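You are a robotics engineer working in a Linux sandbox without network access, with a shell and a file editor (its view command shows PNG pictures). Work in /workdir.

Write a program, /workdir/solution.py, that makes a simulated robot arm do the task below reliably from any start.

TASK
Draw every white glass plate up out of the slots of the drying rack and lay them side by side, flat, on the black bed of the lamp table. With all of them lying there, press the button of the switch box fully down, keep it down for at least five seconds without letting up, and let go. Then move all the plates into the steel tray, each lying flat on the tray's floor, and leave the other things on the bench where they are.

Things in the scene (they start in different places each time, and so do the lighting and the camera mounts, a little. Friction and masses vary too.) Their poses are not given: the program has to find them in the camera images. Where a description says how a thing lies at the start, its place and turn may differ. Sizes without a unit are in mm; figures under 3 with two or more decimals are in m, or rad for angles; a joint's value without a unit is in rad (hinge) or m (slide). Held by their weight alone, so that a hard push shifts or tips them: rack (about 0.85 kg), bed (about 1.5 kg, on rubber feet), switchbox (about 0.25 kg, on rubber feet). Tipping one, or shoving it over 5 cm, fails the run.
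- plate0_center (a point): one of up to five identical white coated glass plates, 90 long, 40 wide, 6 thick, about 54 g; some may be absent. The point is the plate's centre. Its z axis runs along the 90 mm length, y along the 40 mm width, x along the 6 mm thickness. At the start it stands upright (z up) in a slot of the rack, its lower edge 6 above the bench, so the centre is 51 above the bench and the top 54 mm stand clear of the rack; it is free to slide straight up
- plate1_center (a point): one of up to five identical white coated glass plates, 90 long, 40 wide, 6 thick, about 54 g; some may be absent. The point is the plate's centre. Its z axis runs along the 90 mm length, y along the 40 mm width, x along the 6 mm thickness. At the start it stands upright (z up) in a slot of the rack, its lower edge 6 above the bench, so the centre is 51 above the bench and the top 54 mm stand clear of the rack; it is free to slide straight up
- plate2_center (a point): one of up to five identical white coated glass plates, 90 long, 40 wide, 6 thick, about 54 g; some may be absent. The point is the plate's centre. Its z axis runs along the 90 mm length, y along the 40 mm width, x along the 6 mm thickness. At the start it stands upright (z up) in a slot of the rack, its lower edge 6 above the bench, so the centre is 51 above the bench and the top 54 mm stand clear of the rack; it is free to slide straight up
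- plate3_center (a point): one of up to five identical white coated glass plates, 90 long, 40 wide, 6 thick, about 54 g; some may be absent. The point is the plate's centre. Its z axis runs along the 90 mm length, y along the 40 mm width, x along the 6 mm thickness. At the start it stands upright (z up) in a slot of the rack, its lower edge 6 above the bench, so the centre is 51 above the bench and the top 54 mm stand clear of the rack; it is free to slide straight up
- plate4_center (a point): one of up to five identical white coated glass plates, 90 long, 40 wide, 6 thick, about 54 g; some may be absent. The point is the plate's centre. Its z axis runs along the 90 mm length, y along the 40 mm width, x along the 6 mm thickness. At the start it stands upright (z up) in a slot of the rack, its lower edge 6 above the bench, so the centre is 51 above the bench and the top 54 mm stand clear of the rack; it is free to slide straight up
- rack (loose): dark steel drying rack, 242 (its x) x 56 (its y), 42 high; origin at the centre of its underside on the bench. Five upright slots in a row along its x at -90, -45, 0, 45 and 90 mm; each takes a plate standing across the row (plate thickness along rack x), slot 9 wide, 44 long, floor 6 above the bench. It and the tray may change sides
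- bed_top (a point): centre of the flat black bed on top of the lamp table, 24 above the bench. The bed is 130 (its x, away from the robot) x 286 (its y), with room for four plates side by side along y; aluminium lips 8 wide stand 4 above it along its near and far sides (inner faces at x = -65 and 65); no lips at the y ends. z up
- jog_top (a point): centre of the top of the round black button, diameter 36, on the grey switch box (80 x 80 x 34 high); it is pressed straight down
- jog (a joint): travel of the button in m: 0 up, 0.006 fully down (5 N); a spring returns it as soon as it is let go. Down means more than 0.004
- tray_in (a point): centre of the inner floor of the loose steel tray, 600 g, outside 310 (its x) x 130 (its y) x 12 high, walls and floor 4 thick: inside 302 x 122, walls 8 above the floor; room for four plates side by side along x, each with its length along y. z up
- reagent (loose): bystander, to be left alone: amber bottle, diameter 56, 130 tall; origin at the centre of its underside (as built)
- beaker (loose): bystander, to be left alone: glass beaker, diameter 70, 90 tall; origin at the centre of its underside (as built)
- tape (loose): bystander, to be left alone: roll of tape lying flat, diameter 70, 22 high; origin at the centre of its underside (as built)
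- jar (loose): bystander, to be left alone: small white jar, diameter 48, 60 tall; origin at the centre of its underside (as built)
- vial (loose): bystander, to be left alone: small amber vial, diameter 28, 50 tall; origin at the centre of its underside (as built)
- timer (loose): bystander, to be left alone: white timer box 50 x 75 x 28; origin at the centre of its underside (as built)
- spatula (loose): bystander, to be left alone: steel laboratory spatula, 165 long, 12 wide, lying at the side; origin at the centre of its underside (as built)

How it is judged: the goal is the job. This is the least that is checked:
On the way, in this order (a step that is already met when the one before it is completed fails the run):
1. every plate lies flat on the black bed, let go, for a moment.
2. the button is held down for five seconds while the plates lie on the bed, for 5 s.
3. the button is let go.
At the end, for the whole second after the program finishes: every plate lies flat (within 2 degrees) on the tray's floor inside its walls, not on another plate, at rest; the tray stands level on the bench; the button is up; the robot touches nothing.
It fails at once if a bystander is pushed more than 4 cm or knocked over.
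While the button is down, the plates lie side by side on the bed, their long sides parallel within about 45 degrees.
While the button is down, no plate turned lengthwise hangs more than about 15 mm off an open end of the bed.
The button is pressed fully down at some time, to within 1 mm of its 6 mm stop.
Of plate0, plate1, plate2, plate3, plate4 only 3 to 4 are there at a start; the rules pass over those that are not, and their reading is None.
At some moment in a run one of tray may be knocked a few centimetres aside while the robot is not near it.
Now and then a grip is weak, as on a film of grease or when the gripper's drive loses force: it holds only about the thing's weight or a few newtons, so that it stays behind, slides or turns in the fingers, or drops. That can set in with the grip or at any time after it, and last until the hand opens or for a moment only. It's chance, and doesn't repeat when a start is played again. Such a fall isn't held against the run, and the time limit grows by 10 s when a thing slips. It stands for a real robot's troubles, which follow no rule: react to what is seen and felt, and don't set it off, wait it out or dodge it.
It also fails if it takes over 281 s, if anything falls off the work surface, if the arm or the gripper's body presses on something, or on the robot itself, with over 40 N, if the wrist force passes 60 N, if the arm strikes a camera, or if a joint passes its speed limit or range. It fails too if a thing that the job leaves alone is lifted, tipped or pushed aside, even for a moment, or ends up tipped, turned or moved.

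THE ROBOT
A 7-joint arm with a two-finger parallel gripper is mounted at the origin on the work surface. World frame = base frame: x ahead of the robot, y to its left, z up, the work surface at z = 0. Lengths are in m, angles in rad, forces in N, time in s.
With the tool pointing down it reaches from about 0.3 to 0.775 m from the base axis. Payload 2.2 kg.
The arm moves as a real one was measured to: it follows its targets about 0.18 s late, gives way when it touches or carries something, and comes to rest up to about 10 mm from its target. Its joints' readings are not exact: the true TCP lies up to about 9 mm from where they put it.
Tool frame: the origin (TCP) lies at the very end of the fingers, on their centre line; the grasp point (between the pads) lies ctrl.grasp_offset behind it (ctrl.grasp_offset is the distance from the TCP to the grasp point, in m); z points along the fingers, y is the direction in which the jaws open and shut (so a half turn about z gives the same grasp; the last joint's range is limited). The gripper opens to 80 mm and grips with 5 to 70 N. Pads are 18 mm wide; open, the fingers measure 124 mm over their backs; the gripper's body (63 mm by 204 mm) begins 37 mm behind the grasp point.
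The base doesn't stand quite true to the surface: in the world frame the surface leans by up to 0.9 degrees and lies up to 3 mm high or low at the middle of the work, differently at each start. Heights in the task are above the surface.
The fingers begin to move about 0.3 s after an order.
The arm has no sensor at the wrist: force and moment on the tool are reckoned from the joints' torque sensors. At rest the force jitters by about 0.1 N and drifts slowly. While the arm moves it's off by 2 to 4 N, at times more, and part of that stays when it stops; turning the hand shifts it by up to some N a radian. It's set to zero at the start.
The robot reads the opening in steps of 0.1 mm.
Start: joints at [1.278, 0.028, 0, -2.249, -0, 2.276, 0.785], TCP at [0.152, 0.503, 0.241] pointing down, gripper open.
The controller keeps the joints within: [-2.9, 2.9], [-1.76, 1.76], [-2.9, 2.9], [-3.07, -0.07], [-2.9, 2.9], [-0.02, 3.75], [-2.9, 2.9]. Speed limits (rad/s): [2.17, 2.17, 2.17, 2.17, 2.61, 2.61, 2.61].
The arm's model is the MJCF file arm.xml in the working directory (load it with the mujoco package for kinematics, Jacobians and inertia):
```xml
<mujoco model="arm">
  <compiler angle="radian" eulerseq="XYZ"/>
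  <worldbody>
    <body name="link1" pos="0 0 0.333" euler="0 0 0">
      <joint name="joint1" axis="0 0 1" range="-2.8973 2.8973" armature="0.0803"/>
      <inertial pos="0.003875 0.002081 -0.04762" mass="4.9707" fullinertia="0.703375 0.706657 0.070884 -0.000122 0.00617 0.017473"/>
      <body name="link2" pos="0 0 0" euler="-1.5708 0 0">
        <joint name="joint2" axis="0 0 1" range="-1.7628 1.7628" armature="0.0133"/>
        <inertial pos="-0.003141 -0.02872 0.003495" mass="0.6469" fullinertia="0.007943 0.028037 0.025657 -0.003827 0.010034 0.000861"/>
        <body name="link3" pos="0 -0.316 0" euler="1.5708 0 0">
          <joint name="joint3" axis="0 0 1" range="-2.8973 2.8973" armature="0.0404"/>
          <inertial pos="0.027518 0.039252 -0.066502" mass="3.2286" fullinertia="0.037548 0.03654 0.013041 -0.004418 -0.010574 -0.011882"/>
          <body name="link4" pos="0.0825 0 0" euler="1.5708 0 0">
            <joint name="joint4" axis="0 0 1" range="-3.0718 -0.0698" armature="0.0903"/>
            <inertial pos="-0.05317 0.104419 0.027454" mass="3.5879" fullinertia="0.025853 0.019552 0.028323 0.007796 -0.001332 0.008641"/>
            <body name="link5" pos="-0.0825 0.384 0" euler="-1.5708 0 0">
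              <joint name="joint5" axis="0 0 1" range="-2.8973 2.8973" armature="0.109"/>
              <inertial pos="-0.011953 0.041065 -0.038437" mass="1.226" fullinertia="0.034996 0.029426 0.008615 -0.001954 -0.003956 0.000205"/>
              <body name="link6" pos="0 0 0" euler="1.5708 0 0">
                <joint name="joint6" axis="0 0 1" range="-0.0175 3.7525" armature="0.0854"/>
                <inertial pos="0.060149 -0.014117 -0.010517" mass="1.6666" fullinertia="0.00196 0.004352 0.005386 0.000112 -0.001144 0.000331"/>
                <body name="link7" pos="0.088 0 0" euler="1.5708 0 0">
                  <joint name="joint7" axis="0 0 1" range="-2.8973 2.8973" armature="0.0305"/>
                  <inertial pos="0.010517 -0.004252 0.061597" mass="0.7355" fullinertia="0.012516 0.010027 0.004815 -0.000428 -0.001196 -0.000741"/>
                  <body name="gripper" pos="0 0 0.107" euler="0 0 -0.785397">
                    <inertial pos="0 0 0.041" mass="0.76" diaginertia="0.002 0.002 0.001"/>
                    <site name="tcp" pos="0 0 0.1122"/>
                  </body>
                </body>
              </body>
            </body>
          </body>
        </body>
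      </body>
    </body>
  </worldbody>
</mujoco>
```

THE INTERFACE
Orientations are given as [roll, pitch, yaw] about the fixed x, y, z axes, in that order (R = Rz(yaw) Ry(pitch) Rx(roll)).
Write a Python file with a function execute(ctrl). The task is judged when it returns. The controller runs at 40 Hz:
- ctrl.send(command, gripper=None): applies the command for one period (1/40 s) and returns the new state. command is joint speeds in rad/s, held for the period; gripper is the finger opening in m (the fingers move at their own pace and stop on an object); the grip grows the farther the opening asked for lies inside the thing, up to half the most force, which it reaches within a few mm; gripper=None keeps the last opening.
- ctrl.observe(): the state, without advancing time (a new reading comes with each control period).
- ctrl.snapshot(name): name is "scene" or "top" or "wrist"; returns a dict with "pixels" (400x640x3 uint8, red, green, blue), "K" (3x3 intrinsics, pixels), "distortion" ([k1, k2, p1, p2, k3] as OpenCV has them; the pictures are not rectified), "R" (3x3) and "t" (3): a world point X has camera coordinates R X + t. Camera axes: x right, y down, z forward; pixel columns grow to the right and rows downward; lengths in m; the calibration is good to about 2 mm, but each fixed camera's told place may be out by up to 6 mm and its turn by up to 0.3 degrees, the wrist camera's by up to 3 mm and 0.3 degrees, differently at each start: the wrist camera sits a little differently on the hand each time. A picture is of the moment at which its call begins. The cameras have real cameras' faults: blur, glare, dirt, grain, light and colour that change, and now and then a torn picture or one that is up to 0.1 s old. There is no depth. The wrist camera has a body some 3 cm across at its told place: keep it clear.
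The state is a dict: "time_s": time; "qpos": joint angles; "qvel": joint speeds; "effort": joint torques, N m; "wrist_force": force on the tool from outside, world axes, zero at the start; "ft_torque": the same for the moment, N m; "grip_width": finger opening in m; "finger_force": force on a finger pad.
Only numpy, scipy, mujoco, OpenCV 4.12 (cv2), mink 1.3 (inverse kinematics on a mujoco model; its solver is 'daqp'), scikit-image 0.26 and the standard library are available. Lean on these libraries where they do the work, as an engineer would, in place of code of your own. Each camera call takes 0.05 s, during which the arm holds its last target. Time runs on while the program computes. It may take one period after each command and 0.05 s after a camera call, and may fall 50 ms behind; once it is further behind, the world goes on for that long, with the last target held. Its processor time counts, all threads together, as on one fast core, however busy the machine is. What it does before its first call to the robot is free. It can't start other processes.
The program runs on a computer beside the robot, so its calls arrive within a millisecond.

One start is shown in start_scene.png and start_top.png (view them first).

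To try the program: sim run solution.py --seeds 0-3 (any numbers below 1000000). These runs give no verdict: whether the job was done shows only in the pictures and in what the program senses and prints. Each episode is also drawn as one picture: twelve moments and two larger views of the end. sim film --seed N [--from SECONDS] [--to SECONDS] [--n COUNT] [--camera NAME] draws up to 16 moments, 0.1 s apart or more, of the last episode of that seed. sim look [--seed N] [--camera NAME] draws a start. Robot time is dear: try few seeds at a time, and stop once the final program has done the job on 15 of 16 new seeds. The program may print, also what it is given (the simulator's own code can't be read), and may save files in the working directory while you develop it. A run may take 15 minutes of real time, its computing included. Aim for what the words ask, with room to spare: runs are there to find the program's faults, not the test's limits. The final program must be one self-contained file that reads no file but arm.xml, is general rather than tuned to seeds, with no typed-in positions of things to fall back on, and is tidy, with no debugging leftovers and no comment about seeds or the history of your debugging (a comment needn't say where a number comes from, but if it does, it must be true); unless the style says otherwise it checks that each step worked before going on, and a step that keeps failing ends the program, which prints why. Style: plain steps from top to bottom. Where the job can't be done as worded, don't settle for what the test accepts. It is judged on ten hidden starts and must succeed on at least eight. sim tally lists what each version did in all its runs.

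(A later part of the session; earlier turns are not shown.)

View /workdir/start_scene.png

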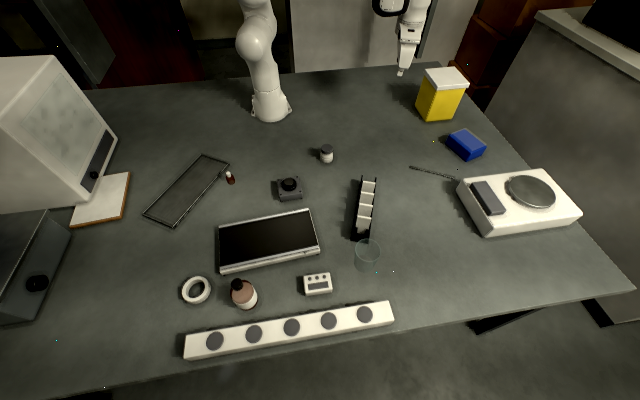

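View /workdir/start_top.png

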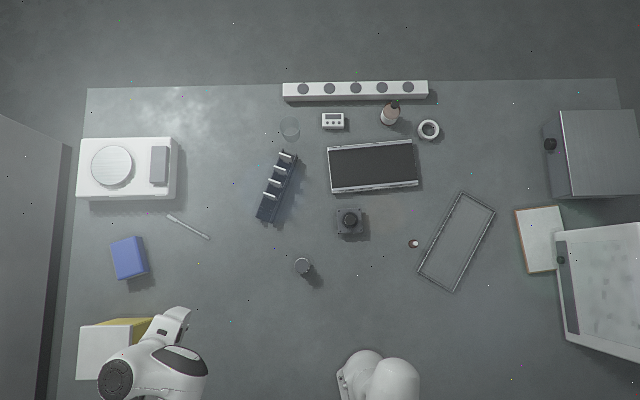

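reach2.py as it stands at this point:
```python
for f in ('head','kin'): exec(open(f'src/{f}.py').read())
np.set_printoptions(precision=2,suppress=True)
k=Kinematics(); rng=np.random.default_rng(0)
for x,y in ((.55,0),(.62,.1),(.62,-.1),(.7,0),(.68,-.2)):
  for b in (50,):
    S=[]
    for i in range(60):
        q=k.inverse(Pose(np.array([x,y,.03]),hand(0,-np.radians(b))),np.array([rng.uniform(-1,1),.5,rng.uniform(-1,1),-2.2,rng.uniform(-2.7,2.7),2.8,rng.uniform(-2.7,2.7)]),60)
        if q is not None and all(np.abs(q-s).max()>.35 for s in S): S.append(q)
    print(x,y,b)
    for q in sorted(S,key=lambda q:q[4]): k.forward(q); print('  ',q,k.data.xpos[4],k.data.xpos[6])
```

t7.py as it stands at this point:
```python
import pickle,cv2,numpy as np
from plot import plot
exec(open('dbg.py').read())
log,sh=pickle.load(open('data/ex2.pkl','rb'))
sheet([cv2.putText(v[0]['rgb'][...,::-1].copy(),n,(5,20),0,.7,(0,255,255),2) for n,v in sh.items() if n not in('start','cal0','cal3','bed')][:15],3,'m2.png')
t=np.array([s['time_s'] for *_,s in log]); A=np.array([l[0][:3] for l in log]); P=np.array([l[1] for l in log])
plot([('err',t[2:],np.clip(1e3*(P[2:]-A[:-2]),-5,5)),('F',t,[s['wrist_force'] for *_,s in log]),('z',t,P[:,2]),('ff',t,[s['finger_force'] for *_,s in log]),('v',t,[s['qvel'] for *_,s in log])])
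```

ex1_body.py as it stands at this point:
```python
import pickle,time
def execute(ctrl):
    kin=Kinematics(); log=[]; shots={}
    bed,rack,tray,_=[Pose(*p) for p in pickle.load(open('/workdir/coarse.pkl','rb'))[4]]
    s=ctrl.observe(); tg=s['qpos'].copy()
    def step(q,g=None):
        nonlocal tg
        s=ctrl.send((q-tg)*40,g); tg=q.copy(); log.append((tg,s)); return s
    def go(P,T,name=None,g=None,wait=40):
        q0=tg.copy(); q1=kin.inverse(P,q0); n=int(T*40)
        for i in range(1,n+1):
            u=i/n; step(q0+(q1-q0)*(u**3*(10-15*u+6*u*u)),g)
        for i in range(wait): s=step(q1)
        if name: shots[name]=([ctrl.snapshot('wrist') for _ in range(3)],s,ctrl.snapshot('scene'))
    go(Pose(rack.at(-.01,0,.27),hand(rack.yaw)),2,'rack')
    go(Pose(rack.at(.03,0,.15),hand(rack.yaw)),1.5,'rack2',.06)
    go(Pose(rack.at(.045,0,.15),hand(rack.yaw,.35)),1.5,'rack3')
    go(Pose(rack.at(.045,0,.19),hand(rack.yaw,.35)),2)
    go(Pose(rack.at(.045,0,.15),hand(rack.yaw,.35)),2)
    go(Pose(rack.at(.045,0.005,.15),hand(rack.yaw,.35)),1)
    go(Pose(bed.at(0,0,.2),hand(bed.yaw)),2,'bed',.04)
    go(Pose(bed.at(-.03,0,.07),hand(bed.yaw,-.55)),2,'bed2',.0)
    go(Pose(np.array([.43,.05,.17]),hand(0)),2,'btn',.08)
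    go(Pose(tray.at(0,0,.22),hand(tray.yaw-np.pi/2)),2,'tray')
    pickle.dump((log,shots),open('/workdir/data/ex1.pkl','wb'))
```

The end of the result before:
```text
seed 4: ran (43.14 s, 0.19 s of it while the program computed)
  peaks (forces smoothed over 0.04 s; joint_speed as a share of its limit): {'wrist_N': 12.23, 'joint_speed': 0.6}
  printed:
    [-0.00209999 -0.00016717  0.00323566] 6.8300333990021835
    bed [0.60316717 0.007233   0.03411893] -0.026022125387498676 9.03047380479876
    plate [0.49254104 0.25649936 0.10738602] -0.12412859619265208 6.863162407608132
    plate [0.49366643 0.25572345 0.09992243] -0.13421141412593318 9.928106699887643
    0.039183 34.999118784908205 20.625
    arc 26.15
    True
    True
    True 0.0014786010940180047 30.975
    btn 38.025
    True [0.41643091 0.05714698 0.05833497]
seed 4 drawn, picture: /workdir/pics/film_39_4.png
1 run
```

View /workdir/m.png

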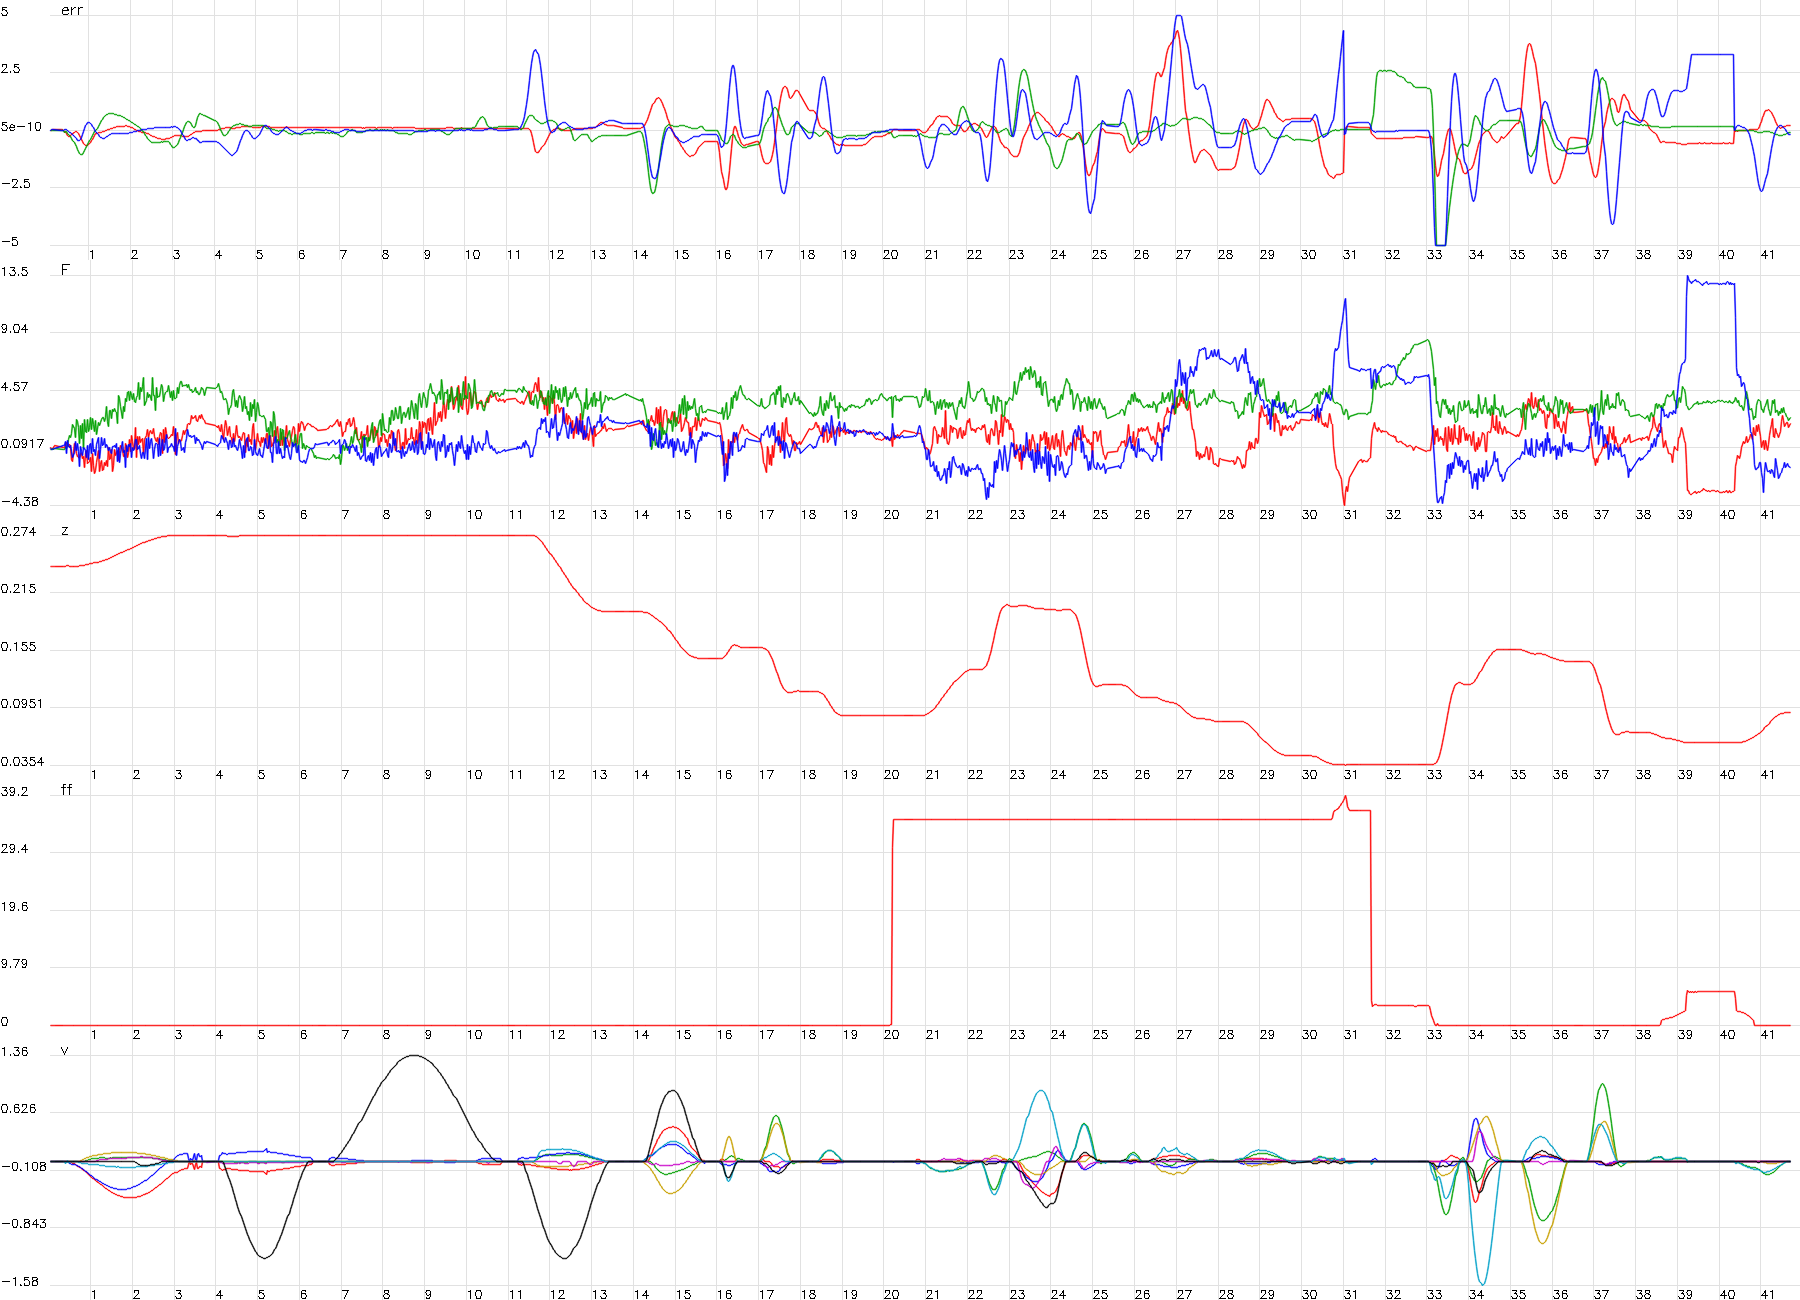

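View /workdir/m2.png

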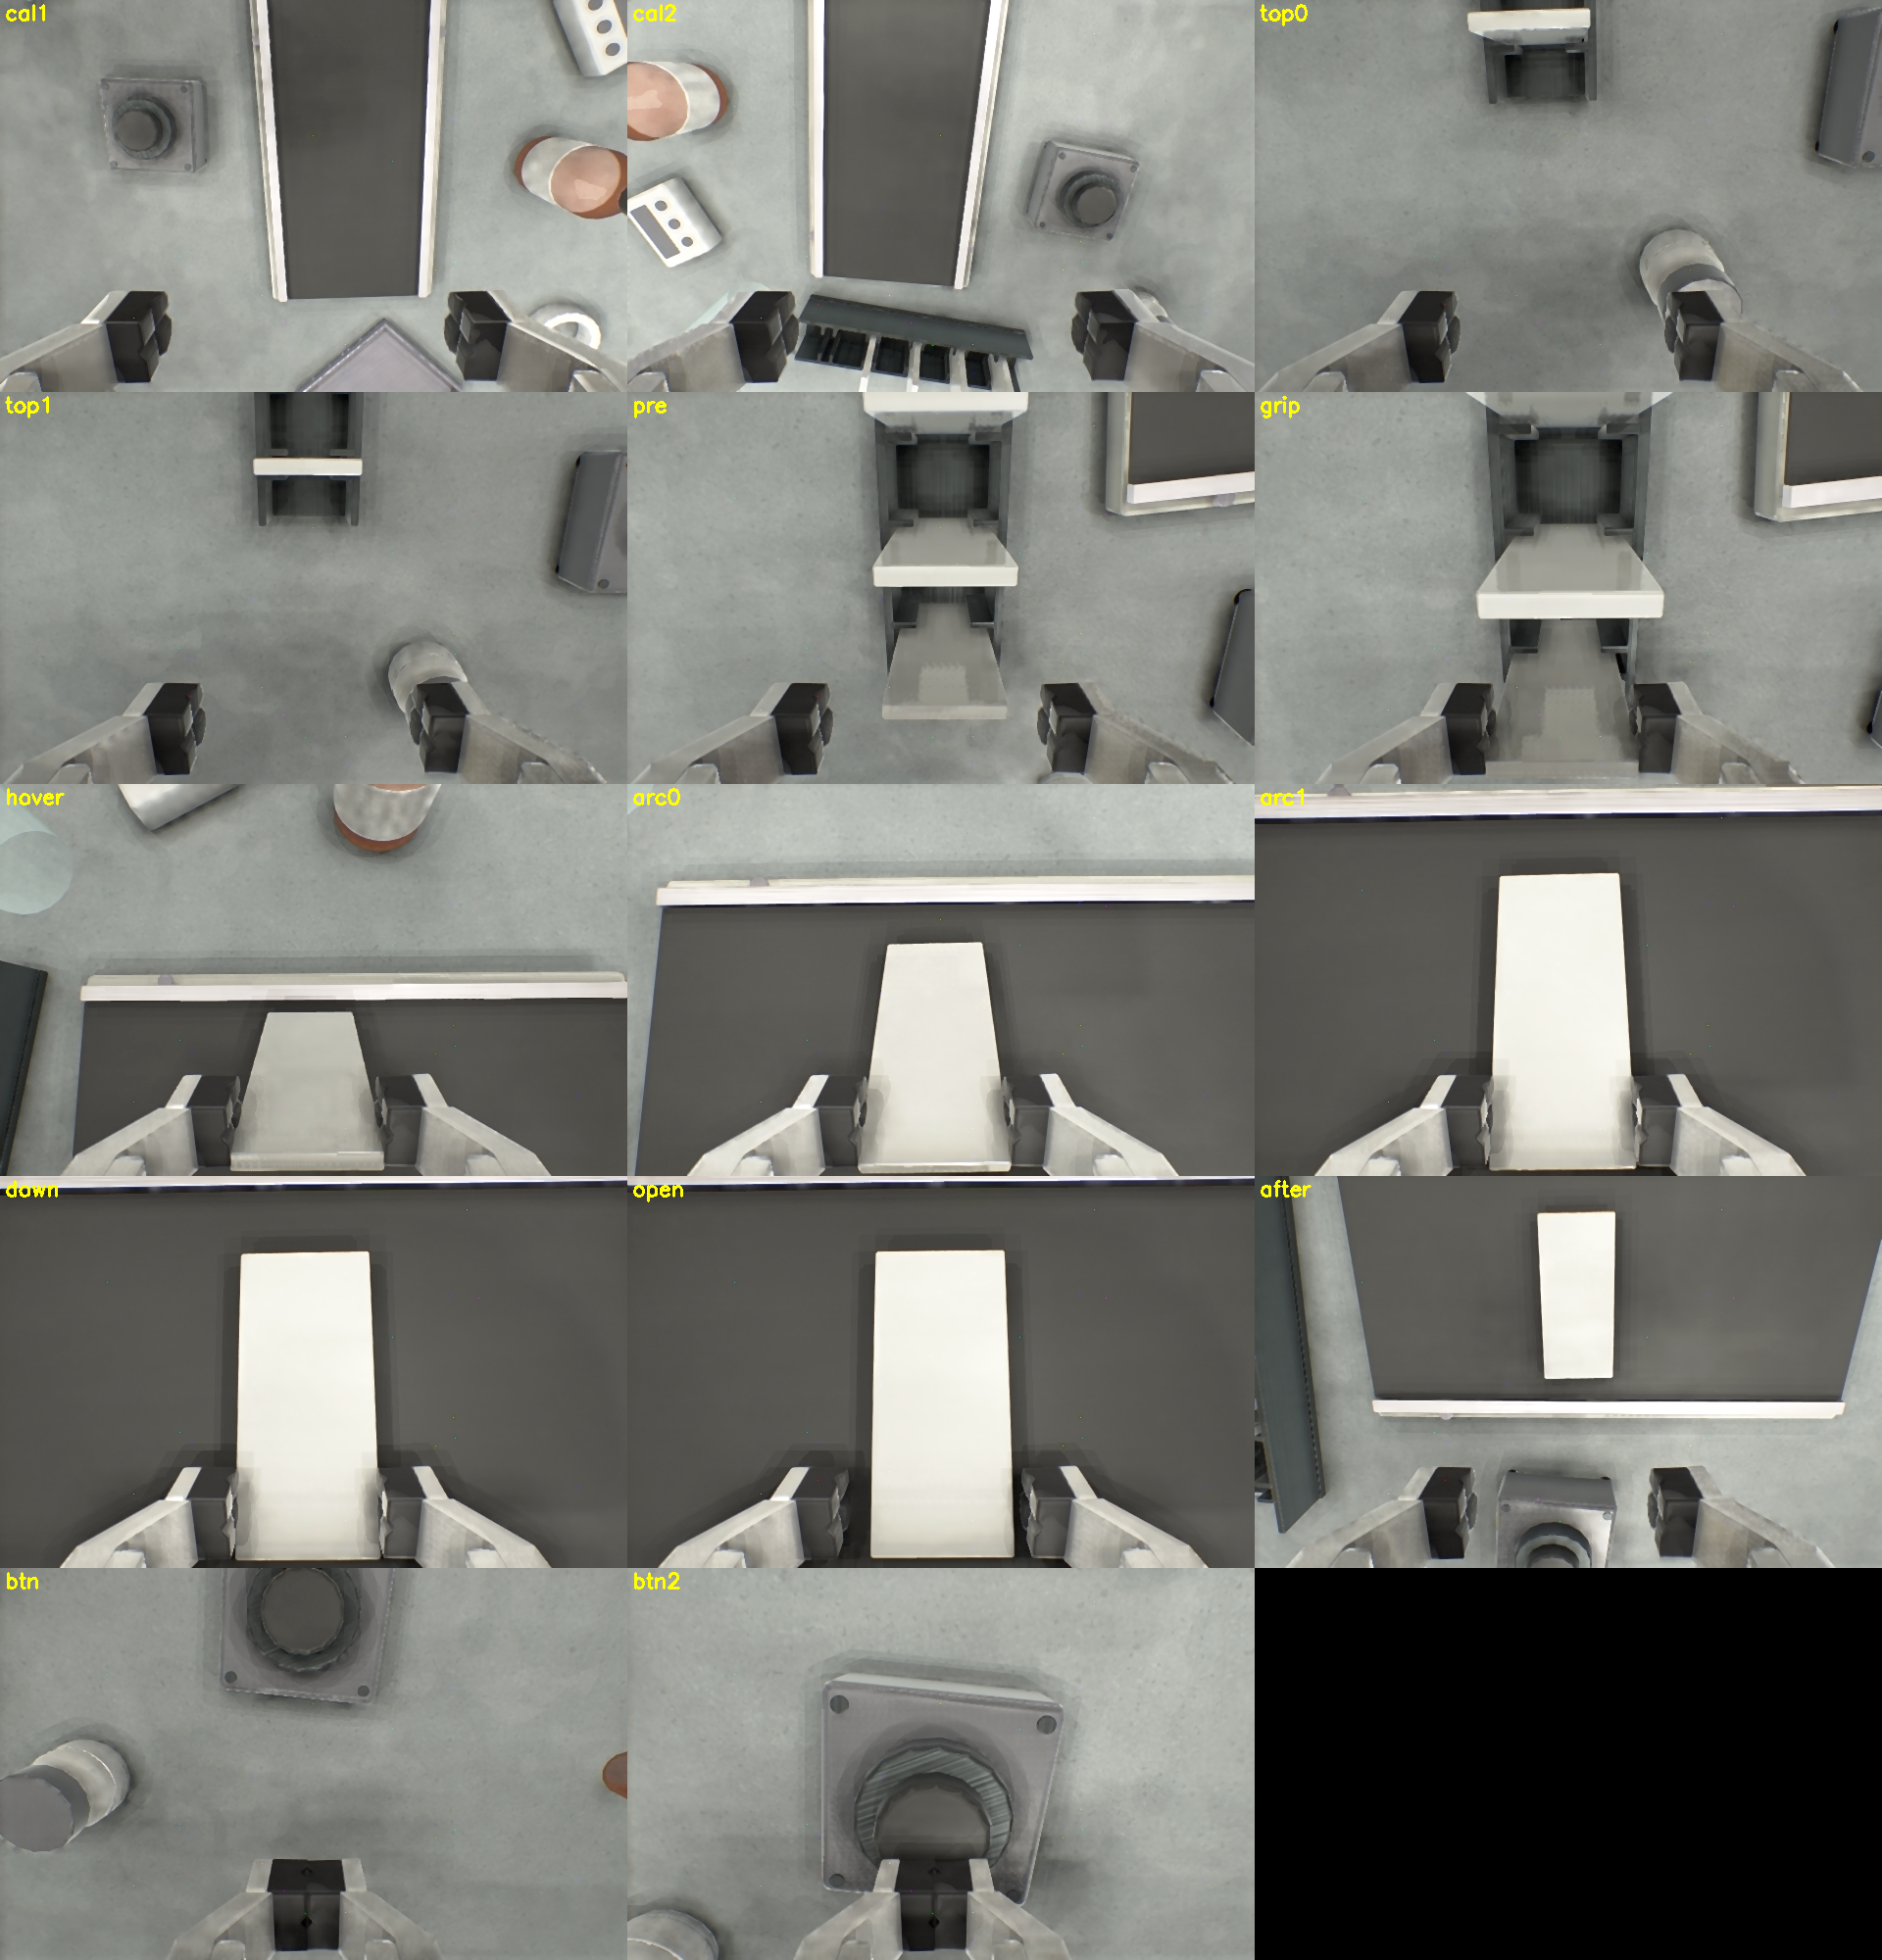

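```bash
cd /workdir; cat > t8.py <<'E'
import pickle
for f in ('head','vis','match','arm'): exec(open(f'src/{f}.py').read())
exec(open('dbg.py').read())
log,sh=pickle.load(open('data/ex2.pkl','rb'))
def V(n):
    v=View.__new__(View); v.__dict__.update(sh[n][0]); return v
bed,rack,tray,btn=[Pose(*p) for p in pickle.load(open('/workdir/coarse.pkl','rb'))[4]]
BED=edges(*rectangle(.13,.286,.004,-1)[::2],*rectangle(.13,.286,0,-1)[1::2])
ims=[]
for n in ('cal0','cal1','cal2','cal3','after','hover'):
    v=V(n); P,sc=match([v],BED,bed,[.02,.02,.015,0,0,.06]); P,sc=match([v],BED,P,[.003,.003,.004,.03,.03,.01]); print(n,P.p*1e3,np.degrees(Rotation.from_matrix(P.R).as_rotvec()),sc); ims.append(draw(v,[(BED,P)]))
a=np.arange(0,6.28,.2); c=np.c_[np.cos(a),np.sin(a),0*a]
for n in ('btn','btn2','cal1','cal2'):
    v=V(n); it=[]
    for r,z,sg in ((.018,.066,0),(.027,.05,-1)):
        M=Edges(c*r,c,np.full(len(a),sg)); P,sc=match([v],M,level(*btn.p[:2],z,0),[.015,.015,.02,0,0,0]); print(n,r,P.p*1e3,sc); it.append((M,P))
    ims.append(draw(v,it))
for r,z,sg in ((.018,.066,0),(.027,.05,-1),(.026,.05,-1)):
    M=Edges(c*r,c,np.full(len(a),sg));print(r,match([V(n) for n in ('btn','btn2','cal1','cal2')],M,level(*btn.p[:2],z,0),[.012,.012,.015,0,0,0])[0].p*1e3)
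# plate in hand
for n in ('hover','arc0','arc1','down'):
    v=V(n); T=Pose(*sh[n][1]); M=edges(((.015,-.02,.003),(.0835,-.02,.003),(0,-1,0),1),((.015,.02,.003),(.0835,.02,.003),(0,1,0),1),((.0835,-.02,.003),(.0835,.02,.003),(1,0,0),1),spacing=.003)
    G=T@Pose(np.array([-.005,0,-.0065]),np.array([[0,0,1],[0,-1,0],[1,0,0.]])@rot('y',-{'hover':0,'arc0':.5,'arc1':.95,'down':1.05}[n]))
    P,sc=match([v],M,G,[.01,.003,.004,0,.4,.03]); print(n,T.local(P.p)*1e3,np.degrees(np.arcsin(-P.R[2,0])),sc); ims.append(draw(v,[(M,P)]))
M=edges(*rectangle(.09,.04,.003,1)); v=V('after'); P,sc=match([v],M,level(.6,.037,.032,0),[.015,.015,.01,0,0,.1]); print(P.p*1e3,sc); ims.append(draw(v,[(M,P)]))
sheet(ims,3)
for a,p,s in log:
    if 38.4<s['time_s']<39.35 or 30.5<s['time_s']<31: print(round(s['time_s'],2),round(p[2]*1e3,1),round(s['finger_force'],2),round(s['wrist_force'][2],1),end=' | ')
E
python3 t8.py
```

View /workdir/m.png

```text
cal0 [603.86   7.2   32.56] [-1.06 -0.89 -1.59] 9.739332842484027
cal1 [602.91   6.98  30.87] [-0.89 -0.88 -1.57] 8.474926580249829
cal2 [603.16   6.98  31.79] [-0.96 -0.74 -1.7 ] 8.058006369050073
cal3 [603.06   9.92  32.74] [-0.85 -1.01 -1.46] 10.237652153884076
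after [603.79  12.19  33.19] [-0.89 -0.73 -1.29] 5.7876022745407045
hover [603.34  24.21  14.32] [ 0.36  0.45 -1.06] 4.280350387029479
btn 0.018 [430.95  58.95  61.74] 3.939320945283564
btn 0.027 [429.    58.63  51.07] 1.5735988651656365
btn2 0.018 [432.    50.38  46.35] 2.42826501997736
btn2 0.027 [429.56  58.    49.76] 1.4712577671549592
cal1 0.018 [426.74  48.18  60.46] 3.190816366267891
cal1 0.027 [432.    48.71  51.83] 3.0928936938193634
cal2 0.018 [426.02  48.79  53.59] 3.983170258189669
cal2 0.027 [432.    42.58  52.22] 3.288584658839322
0.018 [426.45  47.24  56.42]
0.027 [428.29  52.03  42.91]
0.026 [419.07  53.97  35.  ]
hover [-6.53  0.01 -7.18] 62.97375990600344 9.703280004740426
arc0 [-6.06 -0.09 -7.36] 38.11520076708986 10.68490089737624
arc1 [-8.21 -0.01 -6.39] 8.033485834455046 10.65490839937669
down [-9.14  0.2  -5.  ] 0.2699369618697564 10.493445847775613
[599.32  30.67  34.87] 11.351674748949083
30.52 39.9 35.01 3.6 | 30.55 39.4 35.01 3.8 | 30.57 38.9 35.01 4.1 | 30.6 38.5 35.01 4.4 | 30.62 38.1 35.01 3.9 | 30.65 37.8 35.01 4.2 | 30.68 37.5 35.02 3.9 | 30.7 37.1 35.01 3.8 | 30.73 36.8 35.02 4.1 | 30.75 36.4 35.3 4.7 | 30.77 36.1 36.12 6.3 | 30.8 35.9 36.53 7.5 | 30.82 35.9 36.54 7.8 | 30.85 35.9 36.61 7.6 | 30.88 35.8 36.85 7.8 | 30.9 35.8 37.17 8.4 | 30.93 35.7 37.43 9.1 | 30.95 35.7 37.63 9.6 | 30.98 35.6 37.89 10.0 | 38.42 67.9 0.0 0.5 | 38.45 67.6 0.0 0.8 | 38.48 67.1 0.0 0.2 | 38.5 66.7 0.0 0.7 | 38.52 66.2 0.0 1.1 | 38.55 65.8 0.0 0.9 | 38.58 65.3 0.0 1.4 | 38.6 64.8 0.04 1.2 | 38.62 64.3 0.76 3.2 | 38.65 64.0 0.85 3.0 | 38.67 63.8 0.93 3.1 | 38.7 63.5 0.99 2.5 | 38.73 63.4 1.04 2.5 | 38.75 63.2 1.08 2.7 | 38.77 63.1 1.11 2.4 | 38.8 62.9 1.15 2.4 | 38.83 62.8 1.2 2.8 | 38.85 62.6 1.25 2.9 | 38.88 62.4 1.31 2.7 | 38.9 62.1 1.38 3.0 | 38.92 61.9 1.46 2.8 | 38.95 61.6 1.54 2.7 | 38.98 61.3 1.63 3.5 | 39.0 61.0 1.72 4.3 | 39.02 60.6 1.81 5.1 | 39.05 60.3 1.9 5.8 | 39.08 60.0 1.99 6.0 | 39.1 59.7 2.07 6.5 | 39.12 59.4 2.15 6.6 | 39.15 59.2 2.23 6.7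 | 39.17 58.9 2.31 6.7 | 39.2 58.6 2.38 7.0 | 39.23 58.4 5.06 11.8 | 39.25 58.3 5.81 13.5 | 39.27 58.3 5.65 13.3 | 39.3 58.3 5.57 13.0 | 39.33 58.3 5.76 13.0 |
```

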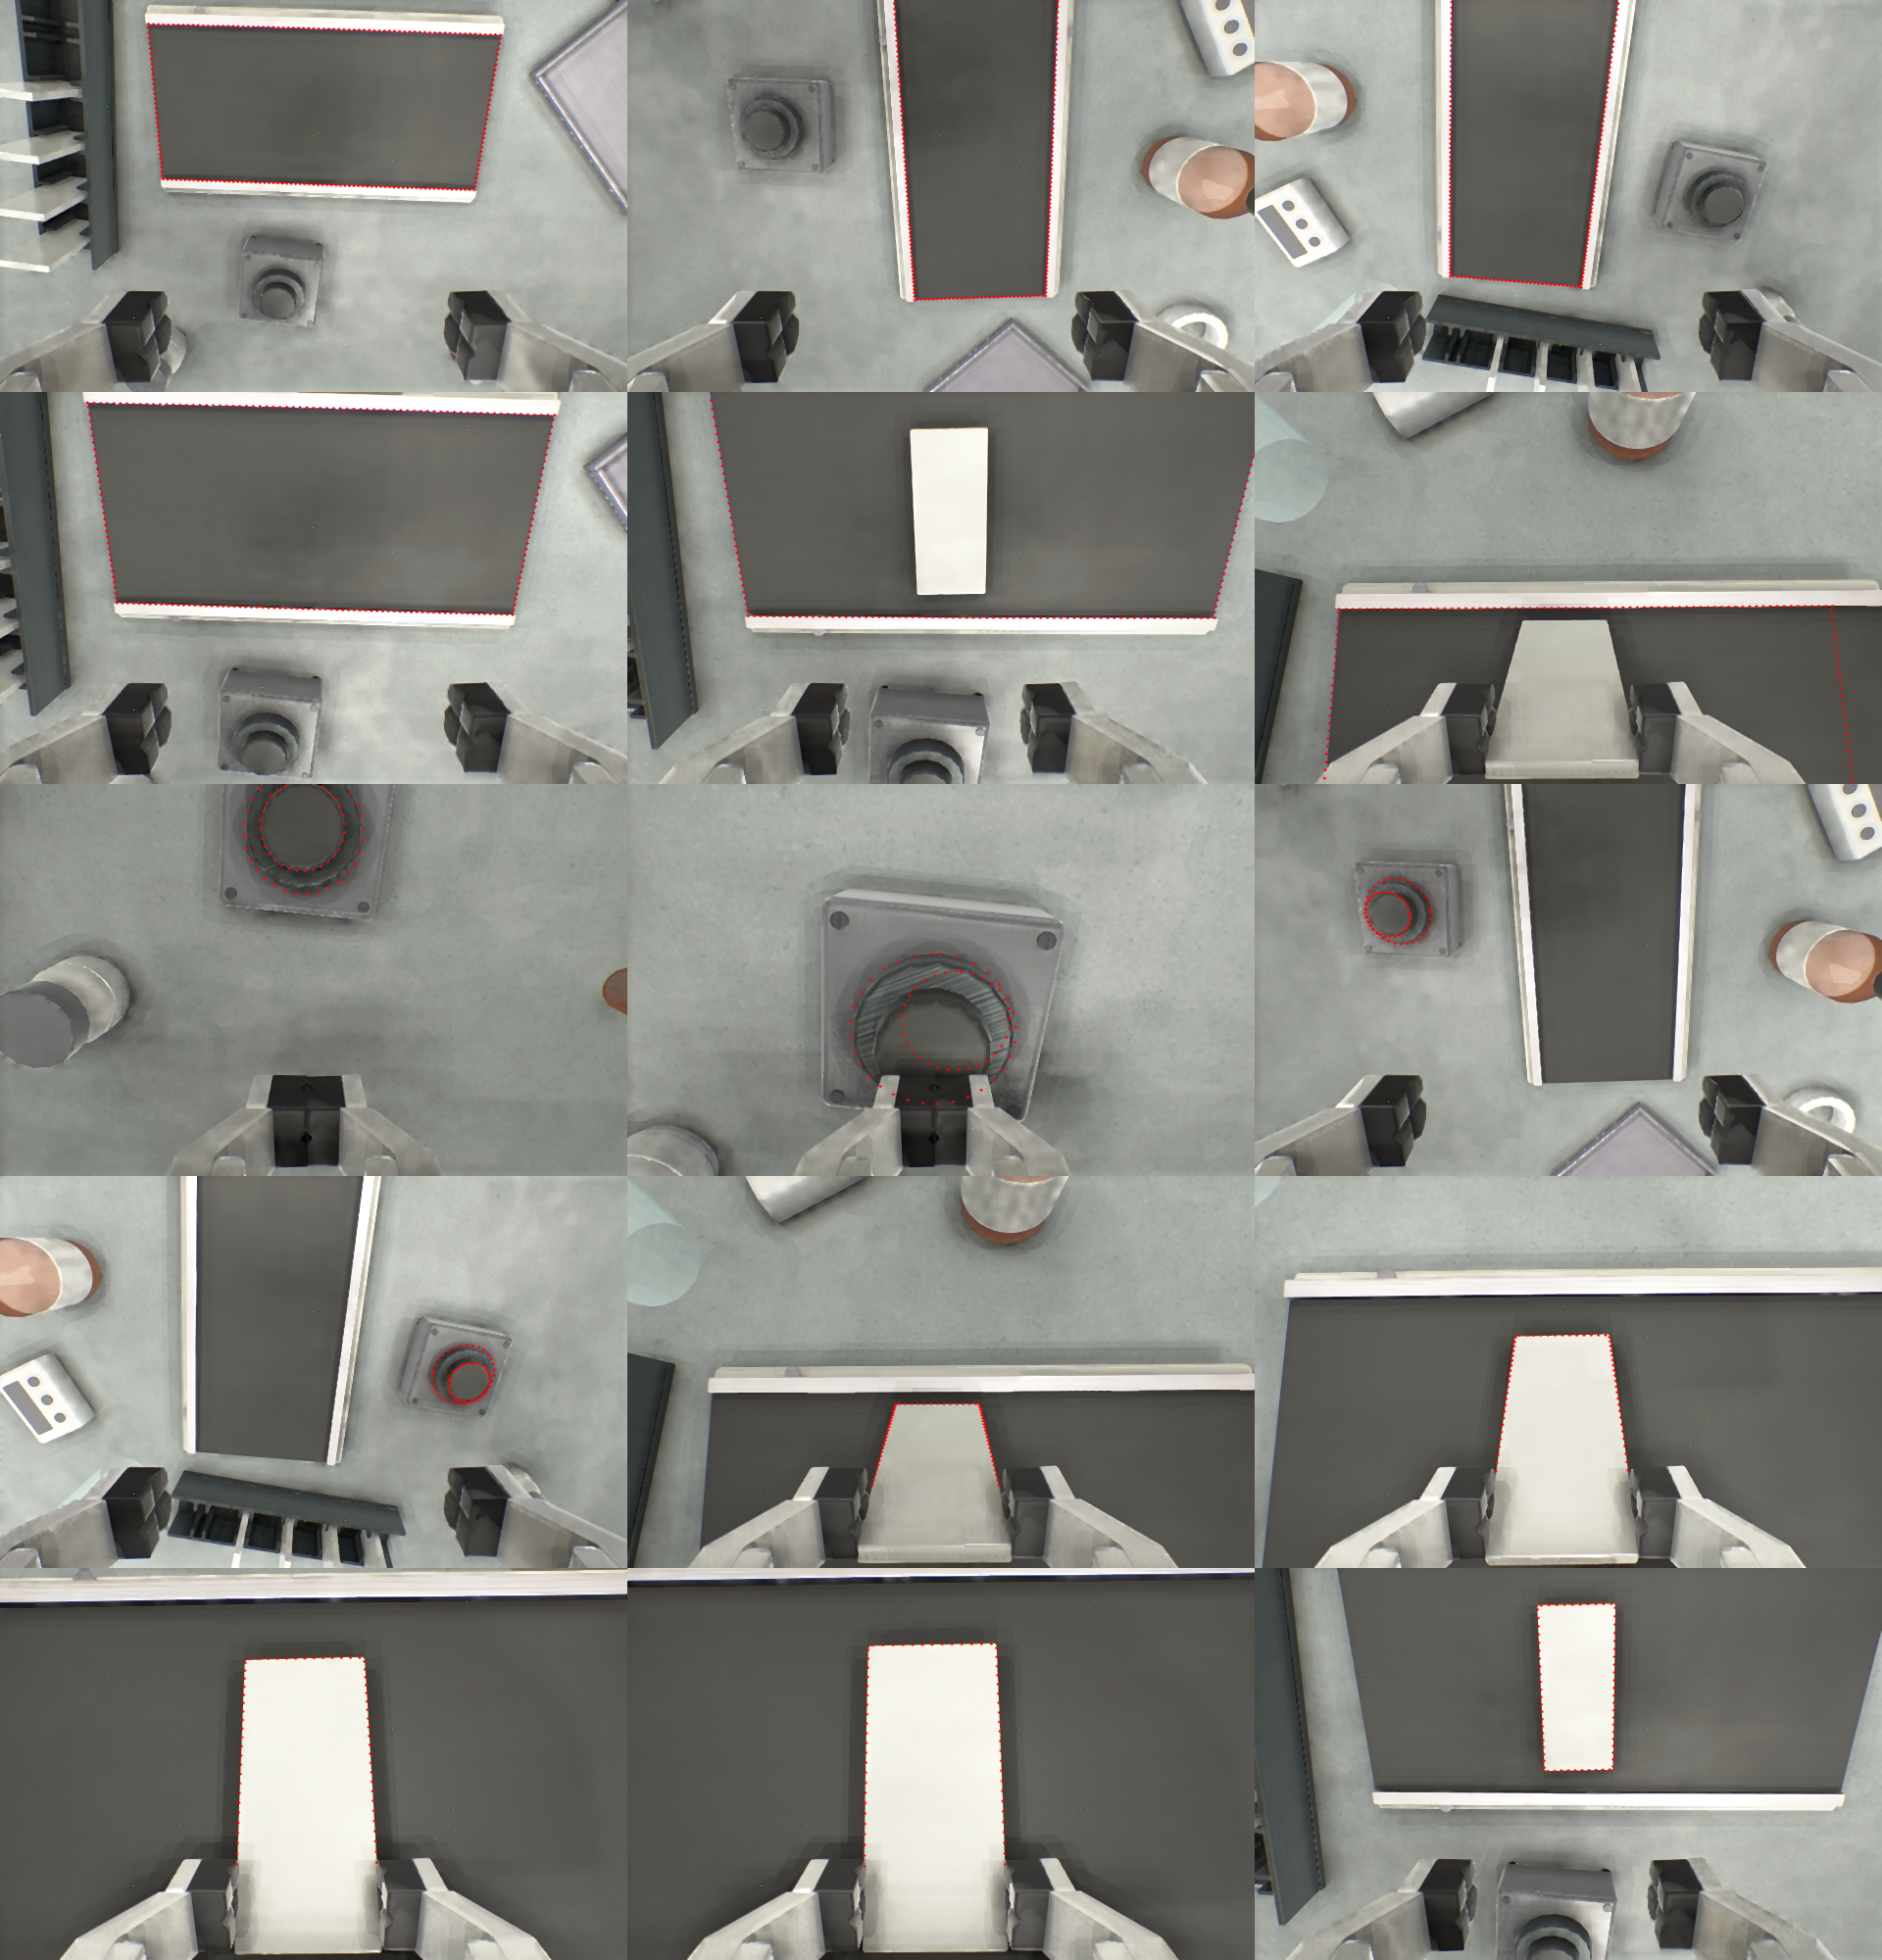

